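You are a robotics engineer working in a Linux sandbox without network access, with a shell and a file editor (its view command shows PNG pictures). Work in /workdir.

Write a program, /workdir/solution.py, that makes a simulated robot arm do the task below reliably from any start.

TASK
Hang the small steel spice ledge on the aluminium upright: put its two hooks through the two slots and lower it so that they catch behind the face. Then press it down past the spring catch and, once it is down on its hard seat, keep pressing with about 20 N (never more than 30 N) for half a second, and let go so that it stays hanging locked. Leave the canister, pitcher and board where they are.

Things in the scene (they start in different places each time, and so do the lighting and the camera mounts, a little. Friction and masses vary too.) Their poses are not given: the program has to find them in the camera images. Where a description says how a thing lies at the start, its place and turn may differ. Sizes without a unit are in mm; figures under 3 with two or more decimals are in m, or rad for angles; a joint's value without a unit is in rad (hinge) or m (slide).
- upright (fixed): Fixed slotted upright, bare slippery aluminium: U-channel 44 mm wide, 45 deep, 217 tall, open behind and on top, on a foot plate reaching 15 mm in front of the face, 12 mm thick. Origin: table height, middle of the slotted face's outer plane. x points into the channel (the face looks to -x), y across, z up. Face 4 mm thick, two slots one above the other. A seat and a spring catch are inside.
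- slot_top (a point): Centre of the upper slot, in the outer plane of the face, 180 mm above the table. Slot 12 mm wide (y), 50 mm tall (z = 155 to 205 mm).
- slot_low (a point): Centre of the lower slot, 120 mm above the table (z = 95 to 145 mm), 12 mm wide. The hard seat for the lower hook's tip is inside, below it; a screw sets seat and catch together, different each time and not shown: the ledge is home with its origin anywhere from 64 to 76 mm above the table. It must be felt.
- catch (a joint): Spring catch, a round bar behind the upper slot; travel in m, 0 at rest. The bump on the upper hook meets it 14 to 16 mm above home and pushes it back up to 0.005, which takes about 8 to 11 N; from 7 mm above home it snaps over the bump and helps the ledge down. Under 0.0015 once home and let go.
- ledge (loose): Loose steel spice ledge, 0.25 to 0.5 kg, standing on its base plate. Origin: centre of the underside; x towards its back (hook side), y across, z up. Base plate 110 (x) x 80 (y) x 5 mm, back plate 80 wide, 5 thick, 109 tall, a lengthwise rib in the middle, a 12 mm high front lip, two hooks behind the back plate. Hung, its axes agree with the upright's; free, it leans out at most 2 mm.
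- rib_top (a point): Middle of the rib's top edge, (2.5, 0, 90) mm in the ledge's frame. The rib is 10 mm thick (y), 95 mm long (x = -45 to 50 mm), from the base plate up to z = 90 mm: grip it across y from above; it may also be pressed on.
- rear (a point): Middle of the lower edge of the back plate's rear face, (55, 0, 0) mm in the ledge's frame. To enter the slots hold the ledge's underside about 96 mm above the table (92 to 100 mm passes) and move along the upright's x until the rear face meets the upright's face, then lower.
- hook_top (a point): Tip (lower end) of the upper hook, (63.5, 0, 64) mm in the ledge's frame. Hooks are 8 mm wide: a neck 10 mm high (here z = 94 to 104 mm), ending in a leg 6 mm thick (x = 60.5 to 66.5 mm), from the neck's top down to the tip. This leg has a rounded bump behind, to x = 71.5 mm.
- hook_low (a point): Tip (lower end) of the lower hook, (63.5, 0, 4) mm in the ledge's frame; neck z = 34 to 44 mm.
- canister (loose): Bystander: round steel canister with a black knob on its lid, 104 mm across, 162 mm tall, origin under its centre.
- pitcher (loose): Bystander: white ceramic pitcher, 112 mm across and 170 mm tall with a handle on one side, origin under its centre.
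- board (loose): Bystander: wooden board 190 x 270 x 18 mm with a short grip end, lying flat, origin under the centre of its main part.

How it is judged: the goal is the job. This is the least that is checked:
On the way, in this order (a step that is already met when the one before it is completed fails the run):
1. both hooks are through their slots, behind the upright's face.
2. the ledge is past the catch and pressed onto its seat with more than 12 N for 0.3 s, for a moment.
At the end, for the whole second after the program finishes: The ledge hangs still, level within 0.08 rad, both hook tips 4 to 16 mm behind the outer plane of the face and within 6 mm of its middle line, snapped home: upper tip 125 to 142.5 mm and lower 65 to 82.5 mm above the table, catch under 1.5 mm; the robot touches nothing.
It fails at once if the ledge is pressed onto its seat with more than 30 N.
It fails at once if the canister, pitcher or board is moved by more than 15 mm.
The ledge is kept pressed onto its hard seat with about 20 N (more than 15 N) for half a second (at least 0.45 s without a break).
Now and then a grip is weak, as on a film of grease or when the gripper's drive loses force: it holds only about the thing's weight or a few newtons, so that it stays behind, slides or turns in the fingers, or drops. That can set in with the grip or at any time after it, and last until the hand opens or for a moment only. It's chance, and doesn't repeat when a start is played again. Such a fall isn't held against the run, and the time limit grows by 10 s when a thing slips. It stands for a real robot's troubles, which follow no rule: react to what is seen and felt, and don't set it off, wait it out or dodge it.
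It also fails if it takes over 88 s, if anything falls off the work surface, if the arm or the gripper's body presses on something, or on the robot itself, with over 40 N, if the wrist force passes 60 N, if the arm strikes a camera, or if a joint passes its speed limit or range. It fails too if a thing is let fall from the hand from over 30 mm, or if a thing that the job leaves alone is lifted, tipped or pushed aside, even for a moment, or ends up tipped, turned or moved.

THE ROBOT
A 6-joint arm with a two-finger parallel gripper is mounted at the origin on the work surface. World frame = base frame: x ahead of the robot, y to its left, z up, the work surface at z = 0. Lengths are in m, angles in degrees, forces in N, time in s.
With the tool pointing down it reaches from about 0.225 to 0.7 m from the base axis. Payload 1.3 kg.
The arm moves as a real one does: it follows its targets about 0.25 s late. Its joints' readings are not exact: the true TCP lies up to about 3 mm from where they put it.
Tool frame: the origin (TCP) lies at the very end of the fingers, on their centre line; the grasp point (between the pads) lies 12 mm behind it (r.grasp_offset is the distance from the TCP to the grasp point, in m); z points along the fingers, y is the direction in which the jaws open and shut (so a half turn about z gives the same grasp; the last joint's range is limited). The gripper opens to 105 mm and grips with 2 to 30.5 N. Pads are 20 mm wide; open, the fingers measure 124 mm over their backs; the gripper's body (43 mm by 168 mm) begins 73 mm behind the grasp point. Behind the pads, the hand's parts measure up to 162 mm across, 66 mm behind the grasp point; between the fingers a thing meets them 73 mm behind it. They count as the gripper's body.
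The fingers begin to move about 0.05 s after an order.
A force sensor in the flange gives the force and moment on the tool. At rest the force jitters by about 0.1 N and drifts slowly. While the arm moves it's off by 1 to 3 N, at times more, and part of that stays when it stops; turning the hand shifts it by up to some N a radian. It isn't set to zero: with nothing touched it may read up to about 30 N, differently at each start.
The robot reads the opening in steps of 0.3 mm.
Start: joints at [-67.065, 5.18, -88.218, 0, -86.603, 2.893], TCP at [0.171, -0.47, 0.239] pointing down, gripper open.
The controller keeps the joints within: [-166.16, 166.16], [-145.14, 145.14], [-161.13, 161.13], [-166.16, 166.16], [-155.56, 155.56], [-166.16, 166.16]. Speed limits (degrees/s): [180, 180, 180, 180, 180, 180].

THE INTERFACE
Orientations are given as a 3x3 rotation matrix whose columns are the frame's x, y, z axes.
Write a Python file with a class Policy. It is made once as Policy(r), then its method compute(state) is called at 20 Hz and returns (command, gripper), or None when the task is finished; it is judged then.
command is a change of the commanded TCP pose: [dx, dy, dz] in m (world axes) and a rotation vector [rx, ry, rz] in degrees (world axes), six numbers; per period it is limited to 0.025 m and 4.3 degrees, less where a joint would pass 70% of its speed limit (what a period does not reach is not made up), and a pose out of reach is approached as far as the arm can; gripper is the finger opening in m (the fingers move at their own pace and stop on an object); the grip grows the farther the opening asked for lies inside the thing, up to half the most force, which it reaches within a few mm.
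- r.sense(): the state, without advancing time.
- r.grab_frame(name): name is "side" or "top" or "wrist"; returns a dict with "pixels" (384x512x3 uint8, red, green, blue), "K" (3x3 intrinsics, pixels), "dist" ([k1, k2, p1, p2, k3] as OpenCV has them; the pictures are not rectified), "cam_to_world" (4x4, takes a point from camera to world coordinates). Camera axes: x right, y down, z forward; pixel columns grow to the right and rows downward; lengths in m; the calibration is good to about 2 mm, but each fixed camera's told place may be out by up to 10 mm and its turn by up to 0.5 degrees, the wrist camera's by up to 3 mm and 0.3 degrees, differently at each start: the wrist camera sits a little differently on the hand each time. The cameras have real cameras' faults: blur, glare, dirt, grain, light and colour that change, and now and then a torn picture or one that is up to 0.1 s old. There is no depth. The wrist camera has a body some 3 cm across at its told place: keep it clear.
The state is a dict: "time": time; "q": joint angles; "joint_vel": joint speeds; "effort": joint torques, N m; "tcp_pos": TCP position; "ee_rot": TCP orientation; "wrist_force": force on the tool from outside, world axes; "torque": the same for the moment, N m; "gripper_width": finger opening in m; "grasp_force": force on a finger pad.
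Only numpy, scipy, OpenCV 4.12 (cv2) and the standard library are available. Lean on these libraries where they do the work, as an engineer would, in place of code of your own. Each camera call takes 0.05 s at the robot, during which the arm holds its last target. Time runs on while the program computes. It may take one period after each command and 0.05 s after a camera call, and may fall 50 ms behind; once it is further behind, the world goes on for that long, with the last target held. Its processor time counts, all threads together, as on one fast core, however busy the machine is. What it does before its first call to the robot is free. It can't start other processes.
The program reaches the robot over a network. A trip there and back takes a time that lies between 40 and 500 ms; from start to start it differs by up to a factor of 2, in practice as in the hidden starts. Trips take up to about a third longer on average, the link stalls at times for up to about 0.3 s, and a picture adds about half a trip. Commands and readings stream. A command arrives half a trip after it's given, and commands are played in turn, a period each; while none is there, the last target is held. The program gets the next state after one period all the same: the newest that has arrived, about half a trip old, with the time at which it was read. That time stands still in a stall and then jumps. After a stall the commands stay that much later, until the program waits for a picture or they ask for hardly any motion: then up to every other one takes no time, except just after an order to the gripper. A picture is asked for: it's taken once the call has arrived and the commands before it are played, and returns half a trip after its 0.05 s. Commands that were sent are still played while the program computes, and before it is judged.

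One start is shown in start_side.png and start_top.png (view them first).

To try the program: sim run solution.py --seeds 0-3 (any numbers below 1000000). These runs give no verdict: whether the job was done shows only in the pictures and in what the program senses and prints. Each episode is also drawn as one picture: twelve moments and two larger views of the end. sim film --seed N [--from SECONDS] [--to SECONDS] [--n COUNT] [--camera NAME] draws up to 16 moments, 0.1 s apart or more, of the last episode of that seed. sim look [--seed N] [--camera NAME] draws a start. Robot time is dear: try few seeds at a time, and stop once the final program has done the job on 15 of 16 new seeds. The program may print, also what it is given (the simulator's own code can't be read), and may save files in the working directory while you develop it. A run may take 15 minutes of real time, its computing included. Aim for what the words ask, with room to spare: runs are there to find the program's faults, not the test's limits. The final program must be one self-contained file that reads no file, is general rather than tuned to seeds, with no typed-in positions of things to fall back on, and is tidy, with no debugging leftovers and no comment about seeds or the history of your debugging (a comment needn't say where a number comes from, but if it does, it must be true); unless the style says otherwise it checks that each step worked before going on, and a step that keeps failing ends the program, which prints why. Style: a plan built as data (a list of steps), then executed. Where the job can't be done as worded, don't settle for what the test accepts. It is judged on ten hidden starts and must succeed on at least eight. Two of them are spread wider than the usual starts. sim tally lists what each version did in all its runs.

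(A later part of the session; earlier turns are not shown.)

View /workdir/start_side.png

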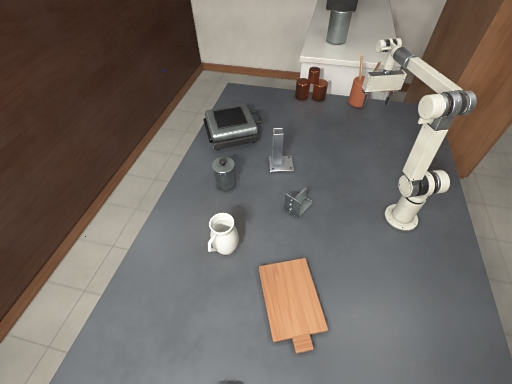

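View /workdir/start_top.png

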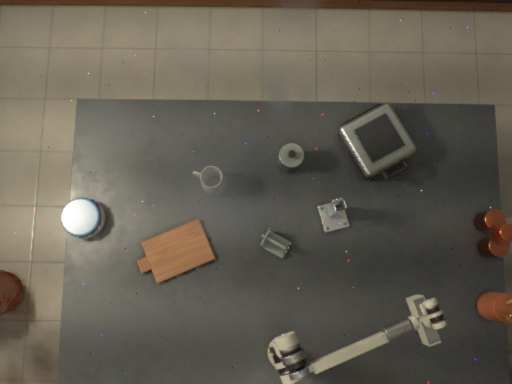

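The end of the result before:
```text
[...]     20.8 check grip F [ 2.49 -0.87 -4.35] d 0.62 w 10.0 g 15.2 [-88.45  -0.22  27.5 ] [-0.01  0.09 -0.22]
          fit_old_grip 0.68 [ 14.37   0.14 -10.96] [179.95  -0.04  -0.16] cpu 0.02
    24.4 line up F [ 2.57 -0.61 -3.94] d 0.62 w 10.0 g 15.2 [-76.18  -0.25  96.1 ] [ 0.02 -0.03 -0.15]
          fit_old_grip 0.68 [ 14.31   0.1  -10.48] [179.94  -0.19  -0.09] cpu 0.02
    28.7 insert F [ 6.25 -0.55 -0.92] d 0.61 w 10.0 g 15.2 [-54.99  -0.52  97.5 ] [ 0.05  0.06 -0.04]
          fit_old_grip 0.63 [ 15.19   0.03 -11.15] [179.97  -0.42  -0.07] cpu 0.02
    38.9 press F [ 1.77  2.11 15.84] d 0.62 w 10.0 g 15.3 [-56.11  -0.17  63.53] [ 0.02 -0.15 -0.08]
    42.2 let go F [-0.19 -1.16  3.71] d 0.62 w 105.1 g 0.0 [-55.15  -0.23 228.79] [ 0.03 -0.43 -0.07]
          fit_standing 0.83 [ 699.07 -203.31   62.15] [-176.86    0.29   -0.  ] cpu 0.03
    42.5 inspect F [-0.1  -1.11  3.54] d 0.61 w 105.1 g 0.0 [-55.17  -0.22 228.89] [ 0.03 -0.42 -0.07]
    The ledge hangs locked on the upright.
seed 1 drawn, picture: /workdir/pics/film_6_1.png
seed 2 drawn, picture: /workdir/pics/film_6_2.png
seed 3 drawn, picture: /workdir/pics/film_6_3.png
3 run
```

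```bash
cd /workdir; python3 dev/tr.py data/r281897.pkl insert 5 0 250;python3 dev/tr.py data/r310286.pkl press 5 0 220; python3 dev/show.py data/r281897.pkl data/r310286.pkl; python3 -c "
import cv2,numpy as np
m=cv2.imread('m.png');cv2.imwrite('m.png',np.vstack([m[:768],m[1536:2304]]))"
```

View /workdir/m.png

```text
insert
22.88 [-65.69   1.28 109.24] [-66.01   1.09 109.38] [0.00 0.00 0.00] My 0.00 tilt -0.02 15.2
23.12 [-64.94   1.28 109.24] [-65.86   1.06 109.30] [ 0.24 -0.13  0.02] My 0.01 tilt -0.01 15.2
23.38 [-62.89   1.28 109.24] [-65.61   1.07 109.27] [0.30 0.18 0.12] My 0.01 tilt -0.01 15.2
23.62 [-60.73   1.28 109.24] [-64.27   1.06 109.27] [ 0.21  0.33 -0.13] My 0.03 tilt -0.01 15.2
23.87 [-58.57   1.28 109.24] [-62.30   1.09 109.28] [ 0.21  0.38 -0.46] My -0.00 tilt -0.01 15.2
24.12 [-56.41   1.28 109.24] [-60.11   1.07 109.30] [ 0.51  0.71 -0.56] My -0.00 tilt -0.01 15.2
24.37 [-54.25   1.28 109.24] [-58.02   1.08 109.29] [ 0.35  0.15 -0.69] My 0.01 tilt -0.01 15.2
24.62 [-52.09   1.28 109.24] [-55.79   1.07 109.30] [ 0.27 -0.04 -1.02] My 0.00 tilt -0.01 15.2
24.88 [-49.94   1.28 109.24] [-53.64   1.09 109.31] [ 0.44  0.59 -0.30] My 0.02 tilt -0.01 15.2
25.12 [-47.78   1.28 109.24] [-51.53   1.07 109.28] [-0.23  0.54 -0.23] My 0.01 tilt -0.01 15.2
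25.38 [-45.68   1.28 109.24] [-49.30   1.07 109.29] [ 0.34 -0.17 -0.80] My -0.01 tilt -0.01 15.2
25.62 [-44.72   1.28 109.24] [-47.24   1.09 109.31] [ 0.04  0.26 -0.78] My -0.01 tilt -0.01 15.2
25.86 [-45.52   1.28 109.24] [-46.60   1.10 109.90] [-3.79  0.12 -1.03] My 0.44 tilt -0.16 15.3
press
26.34 [-45.53   1.28 106.74] [-46.59   1.06 110.22] [-5.77  0.41 -0.99] My 0.70 tilt -0.22 15.3
26.59 [-45.28   1.28 104.97] [-46.63   1.11 110.15] [-3.57 -0.01 -0.42] My 0.38 tilt -0.24 15.3
26.80 [-45.24   1.28 104.08] [-46.59   1.24 109.05] [-3.73  0.79  0.42] My 0.54 tilt -0.30 15.3
27.09 [-45.29   1.28 102.07] [-46.56   1.30 107.30] [-4.96  0.37  0.04] My 0.71 tilt -0.29 15.3
27.33 [-45.27   1.28 100.60] [-46.56   1.30 106.44] [-4.82  0.70 -0.01] My 0.72 tilt -0.30 15.3
27.59 [-45.24   1.28  99.30] [-46.56   1.32 104.51] [-4.65  0.47  0.09] My 0.71 tilt -0.29 15.3
27.84 [-45.23   1.28  97.55] [-46.55   1.31 103.08] [-4.78  0.17  0.57] My 0.72 tilt -0.29 15.3
28.09 [-45.23   1.28  96.15] [-46.54   1.32 101.61] [-5.22  0.42  0.55] My 0.70 tilt -0.29 15.3
28.33 [-45.26   1.28  94.59] [-46.56   1.31 100.05] [-5.35  1.11  0.04] My 0.70 tilt -0.29 15.3
28.60 [-45.25   1.28  93.02] [-46.54   1.32  98.51] [-4.80  1.12  0.36] My 0.69 tilt -0.29 15.3
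28.84 [-45.23   1.28  91.54] [-46.54   1.33  97.00] [-4.70  0.54  0.14] My 0.67 tilt -0.29 15.3
29.09 [-45.22   1.28  90.04] [-46.57   1.33  95.75] [-4.47  0.03  1.48] My 0.55 tilt -0.29 15.3
29.34 [-45.08   1.28  89.38] [-46.53   1.73  94.54] [-1.73 -0.32  7.10] My 0.25 tilt -0.27 15.3
29.59 [-44.74   1.28  89.42] [-46.46   2.16  93.96] [-0.33 -0.76 11.98] My -0.14 tilt -0.27 15.3
29.84 [-44.45   1.28  88.68] [-46.46   2.34  93.48] [-0.48 -0.37 11.46] My -0.02 tilt -0.31 15.3
30.10 [-44.27   1.28  88.05] [-46.45   2.32  92.83] [-1.48 -0.47 10.56] My 0.22 tilt -0.35 15.3
30.34 [-44.14   1.28  87.53] [-46.46   2.33  92.16] [-2.89 -0.54  9.13] My 0.39 tilt -0.39 15.3
30.59 [-44.11   1.28  86.57] [-46.44   2.28  91.29] [-5.20  0.07  8.24] My 0.69 tilt -0.40 15.3
30.84 [-44.37   1.28  85.31] [-46.41   2.12  88.61] [-9.04  0.33  4.53] My 1.43 tilt -0.37 15.3
31.09 [-44.75   1.28  83.73] [-46.42   1.90  86.28] [-11.15   0.59   0.84] My 1.82 tilt -0.35 15.3
31.34 [-45.20   1.28  81.73] [-46.42   1.58  83.16] [-12.70   1.17  -3.29] My 2.32 tilt -0.29 15.2
31.57 [-45.74   1.28  79.66] [-46.37   1.36  80.56] [-12.62   1.06  -2.76] My 2.30 tilt -0.23 15.3
31.84 [-45.93   1.28  79.14] [-46.36   1.46  80.41] [-7.60  0.19  4.82] My 1.45 tilt -0.21 15.3
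32.09 [-45.82   1.28  78.60] [-46.35   1.57  80.34] [-4.87 -0.75  8.60] My 0.93 tilt -0.20 15.3
32.34 [-45.74   1.28  77.69] [-46.33   1.64  80.31] [-3.71 -1.01  9.53] My 0.73 tilt -0.20 15.3
32.59 [-45.57   1.28  77.49] [-46.34   1.74  80.27] [-1.42 -1.51 11.06] My 0.39 tilt -0.20 15.3
32.83 [-45.26   1.28  77.13] [-46.32   1.82  80.23] [-0.23 -1.91 12.08] My 0.18 tilt -0.20 15.3
33.09 [-44.93   1.28  76.63] [-46.32   1.86  80.21] [ 0.66 -1.94 12.51] My 0.03 tilt -0.20 15.3
33.34 [-44.56   1.28  76.81] [-46.31   1.97  80.18] [ 1.37 -2.19 15.42] My -0.12 tilt -0.20 15.4
33.58 [-44.14   1.28  76.94] [-46.30   2.04  80.15] [ 1.93 -2.02 16.93] My -0.21 tilt -0.21 15.4
33.83 [-43.75   1.28  76.97] [-46.28   2.08  80.10] [ 1.63 -2.04 17.77] My -0.18 tilt -0.21 15.4
34.08 [-44.40   1.50  77.78] [-46.26   2.12  80.06] [ 1.74 -1.95 19.02] My -0.20 tilt -0.21 15.4
34.34 [-45.25   1.78  78.84] [-46.27   2.15  80.08] [ 1.74 -1.91 19.49] My -0.18 tilt -0.22 15.4
let go
34.83 [-45.26   1.78  78.85] [-46.23   2.09  80.09] [-0.91 -1.20 15.96] My 0.26 tilt -0.20 15.4
35.07 [-45.26   1.78  80.37] [-43.30   1.53  76.38] [0.46 0.71 4.37] My -0.01 tilt 0.27 0.0
35.33 [-45.26   1.78  99.93] [-43.08   1.43  76.38] [0.61 0.73 4.21] My 0.00 tilt 0.31 0.0
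35.57 [-45.26   1.78 129.85] [-43.31   1.54  82.33] [1.27 0.48 2.89] My -0.02 tilt 0.46 0.0
press
28.42 [-39.40  -0.03 106.41] [-40.60  -0.39 107.77] [0.00 0.00 0.00] My 0.00 tilt -0.22 15.2
28.95 [-39.52  -0.03 103.91] [-40.61  -0.40 107.88] [-0.46  0.12 -0.06] My 0.05 tilt -0.25 15.2
29.18 [-39.41  -0.03 102.49] [-40.61  -0.32 107.82] [ 1.65 -0.43  0.73] My -0.29 tilt -0.25 15.2
29.44 [-39.40  -0.03 101.75] [-40.64  -0.39 106.28] [ 0.33 -0.45  1.54] My -0.11 tilt -0.29 15.2
29.68 [-39.52  -0.03  99.77] [-40.62  -0.40 105.40] [-0.09 -0.48  1.71] My -0.10 tilt -0.30 15.2
29.95 [-39.56  -0.03  98.47] [-40.63  -0.36 104.59] [ 0.37 -0.41  2.01] My -0.18 tilt -0.33 15.2
30.19 [-39.55  -0.03  97.46] [-40.63  -0.18 103.59] [ 0.62 -0.24  2.19] My -0.21 tilt -0.36 15.2
30.44 [-39.57  -0.03  95.75] [-40.62  -0.09 101.96] [-0.08  0.29  1.75] My -0.11 tilt -0.34 15.2
30.68 [-39.61  -0.03  94.30] [-40.61  -0.06 100.40] [ 0.73 -0.35  1.42] My -0.12 tilt -0.32 15.2
30.89 [-39.61  -0.03  93.18] [-40.60  -0.07  98.99] [ 0.59 -0.26  2.04] My -0.13 tilt -0.31 15.2
31.20 [-39.63  -0.03  91.63] [-40.60  -0.09  97.36] [ 0.73 -0.61  2.11] My -0.13 tilt -0.30 15.2
31.45 [-39.65  -0.03  90.18] [-40.59  -0.04  96.17] [ 0.66 -0.19  1.72] My -0.14 tilt -0.30 15.2
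31.69 [-39.64  -0.03  88.95] [-40.61  -0.11  94.64] [ 1.13 -0.51  2.06] My -0.13 tilt -0.29 15.2
31.94 [-39.66  -0.03  87.42] [-40.59  -0.09  92.86] [0.66 0.05 1.37] My -0.11 tilt -0.27 15.2
32.20 [-39.68  -0.03  85.95] [-40.59  -0.11  91.51] [ 1.10 -0.66  1.20] My -0.11 tilt -0.27 15.2
32.45 [-39.60  -0.03  85.15] [-40.76   0.11  90.23] [ 1.49 -0.06  4.71] My -0.29 tilt -0.28 15.2
32.69 [-39.64  -0.03  84.11] [-40.99   0.17  88.76] [ 1.31 -0.27  6.11] My -0.27 tilt -0.29 15.2
32.92 [-39.58  -0.03  83.47] [-41.01   0.22  88.47] [ 2.04 -0.23  9.86] My -0.45 tilt -0.31 15.3
33.19 [-39.42  -0.03  83.44] [-41.01   0.28  88.23] [ 3.75 -1.04 12.29] My -0.65 tilt -0.33 15.3
33.45 [-39.25  -0.03  82.89] [-41.00   0.34  87.86] [ 3.31 -0.73 12.59] My -0.66 tilt -0.34 15.3
33.70 [-39.17  -0.03  82.21] [-41.02   0.42  87.28] [ 2.46 -0.91 11.60] My -0.50 tilt -0.36 15.3
33.94 [-39.19  -0.03  81.67] [-41.00   0.44  86.42] [ 1.11 -0.61 10.21] My -0.30 tilt -0.38 15.3
34.19 [-39.25  -0.03  80.84] [-40.99   0.39  85.58] [-0.15 -0.29  9.24] My -0.12 tilt -0.39 15.3
34.44 [-39.42  -0.03  79.69] [-40.95   0.34  83.36] [-1.62 -0.40  6.79] My 0.33 tilt -0.34 15.2
34.68 [-39.77  -0.03  78.21] [-40.90   0.25  80.65] [-4.31 -0.21  2.50] My 0.84 tilt -0.29 15.3
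34.94 [-40.30  -0.03  76.25] [-40.85  -0.19  76.50] [-8.35  0.13 -2.40] My 1.59 tilt -0.20 15.3
35.18 [-40.75  -0.03  74.76] [-40.82  -0.35  74.80] [-6.05 -0.70  0.04] My 1.39 tilt -0.15 15.2
35.45 [-40.93  -0.03  74.29] [-40.83  -0.30  74.75] [-2.72 -1.67  5.96] My 0.83 tilt -0.14 15.3
35.70 [-40.96  -0.03  73.50] [-40.85  -0.30  74.73] [ 0.01 -2.23  8.77] My 0.38 tilt -0.13 15.3
35.95 [-40.93  -0.03  72.71] [-40.85  -0.28  74.70] [ 1.33 -2.52 10.14] My 0.15 tilt -0.13 15.3
36.19 [-40.88  -0.03  72.41] [-40.85  -0.29  74.69] [ 2.27 -2.85 10.99] My -0.05 tilt -0.12 15.3
36.42 [-40.72  -0.03  71.89] [-40.85  -0.26  74.67] [ 3.72 -3.06 11.76] My -0.26 tilt -0.13 15.3
36.70 [-40.49  -0.03  71.33] [-40.86  -0.25  74.67] [ 4.84 -3.54 12.16] My -0.46 tilt -0.13 15.3
36.95 [-40.20  -0.03  71.09] [-40.86  -0.20  74.66] [ 6.32 -3.72 12.90] My -0.76 tilt -0.13 15.3
37.20 [-39.86  -0.03  70.83] [-40.87  -0.16  74.65] [ 7.40 -4.00 14.28] My -0.97 tilt -0.14 15.3
37.44 [-39.45  -0.03  70.74] [-40.87  -0.17  74.62] [ 7.99 -3.87 15.98] My -1.06 tilt -0.14 15.3
37.69 [-39.04  -0.03  70.98] [-40.89  -0.12  74.60] [ 8.72 -4.47 18.21] My -1.20 tilt -0.15 15.3
37.95 [-38.56  -0.03  71.44] [-40.88  -0.08  74.55] [ 9.42 -4.93 20.75] My -1.32 tilt -0.16 15.3
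38.20 [-39.17  -0.04  72.25] [-40.88  -0.07  74.56] [ 7.76 -4.09 19.98] My -1.09 tilt -0.22 15.3
38.42 [-39.94  -0.05  73.30] [-40.88  -0.10  74.55] [ 5.76 -3.48 18.63] My -0.80 tilt -0.28 15.3
let go
39.04 [-39.95  -0.05  73.31] [-40.87  -0.14  74.60] [ 2.42 -2.29 13.71] My -0.17 tilt -0.27 15.3
39.27 [-39.95  -0.05  73.80] [-38.16   0.14  70.73] [ 5.73 -0.24  5.09] My -0.90 tilt 0.27 0.0
39.52 [-39.95  -0.05  88.80] [-38.14   0.18  70.75] [ 6.05 -0.45  5.32] My -0.89 tilt 0.27 0.0
39.77 [-39.95  -0.05 118.31] [-38.47   0.29  73.50] [ 6.63 -0.12  5.05] My -0.89 tilt 0.30 0.0
```

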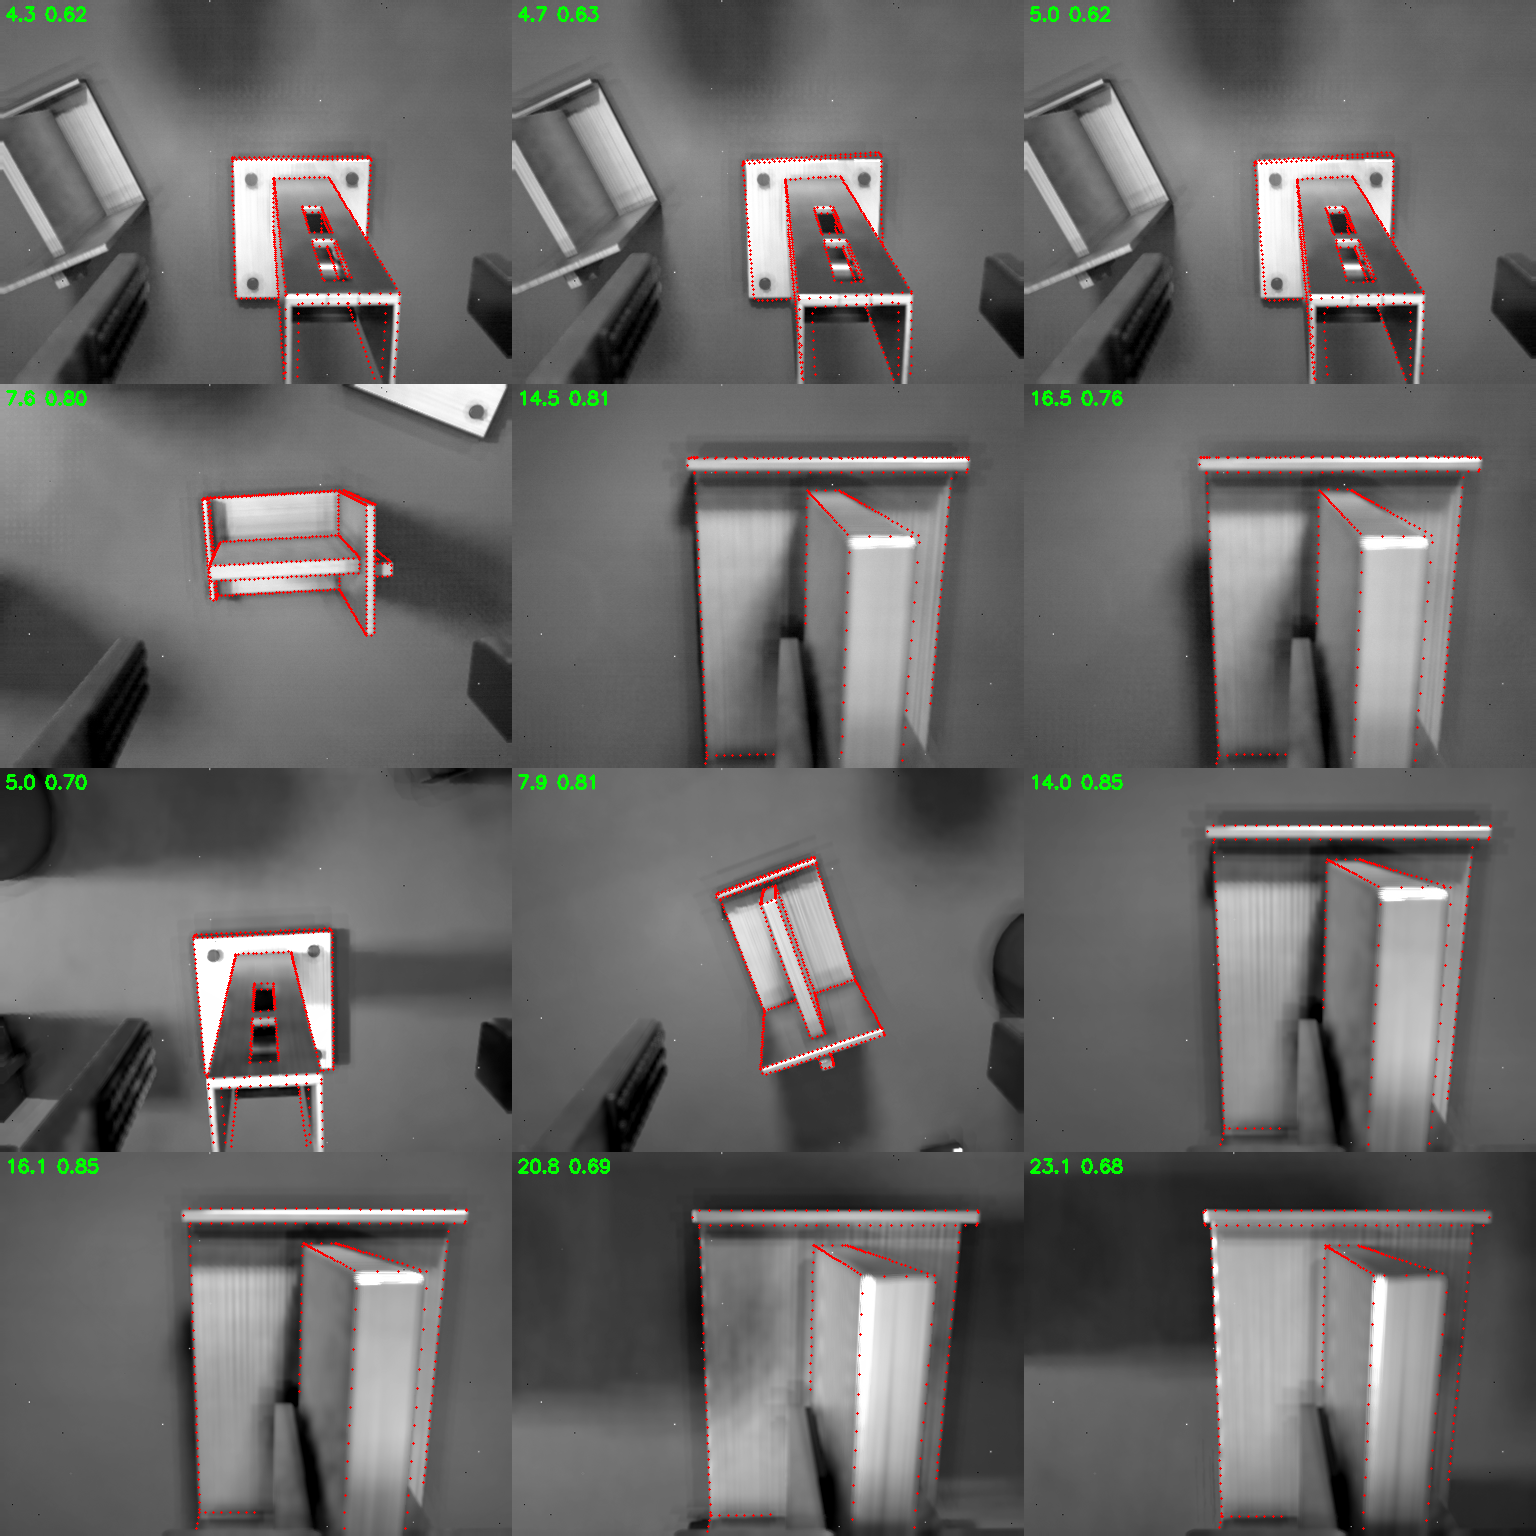

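```bash
cd /workdir; python3 - <<'E'
import pickle,cv2,numpy as np,glob,sys
sys.path.insert(0,'.')
from solution import *
I=[]
for n in sorted(glob.glob('data/r*.pkl')):
    L=pickle.load(open(n,'rb'));k,_,_,s,T,_,_=L['fits'][0];v=View([L['frames'][k][1]])
    c=v.project(apply(T,[0,0,.217])).astype(int);x0,y0=c[0]-80,min(c[1]-100,224)
    im=cv2.cvtColor(cv2.resize(np.clip(v.grey,0,255).astype(np.uint8)[y0:y0+160,x0:x0+160],None,fx=5,fy=5,interpolation=cv2.INTER_CUBIC),8)
    for p in v.edges(UPRIGHT,T)[1][::2]: cv2.circle(im,tuple(np.rint((p-(x0,y0)+.5)*5-.5).astype(int)),1,(0,0,255),-1)
    I.append(im)
cv2.imwrite('m.png',np.vstack([np.hstack(I[:2]),np.hstack(I[2:4])]))
E
```

View /workdir/m.png

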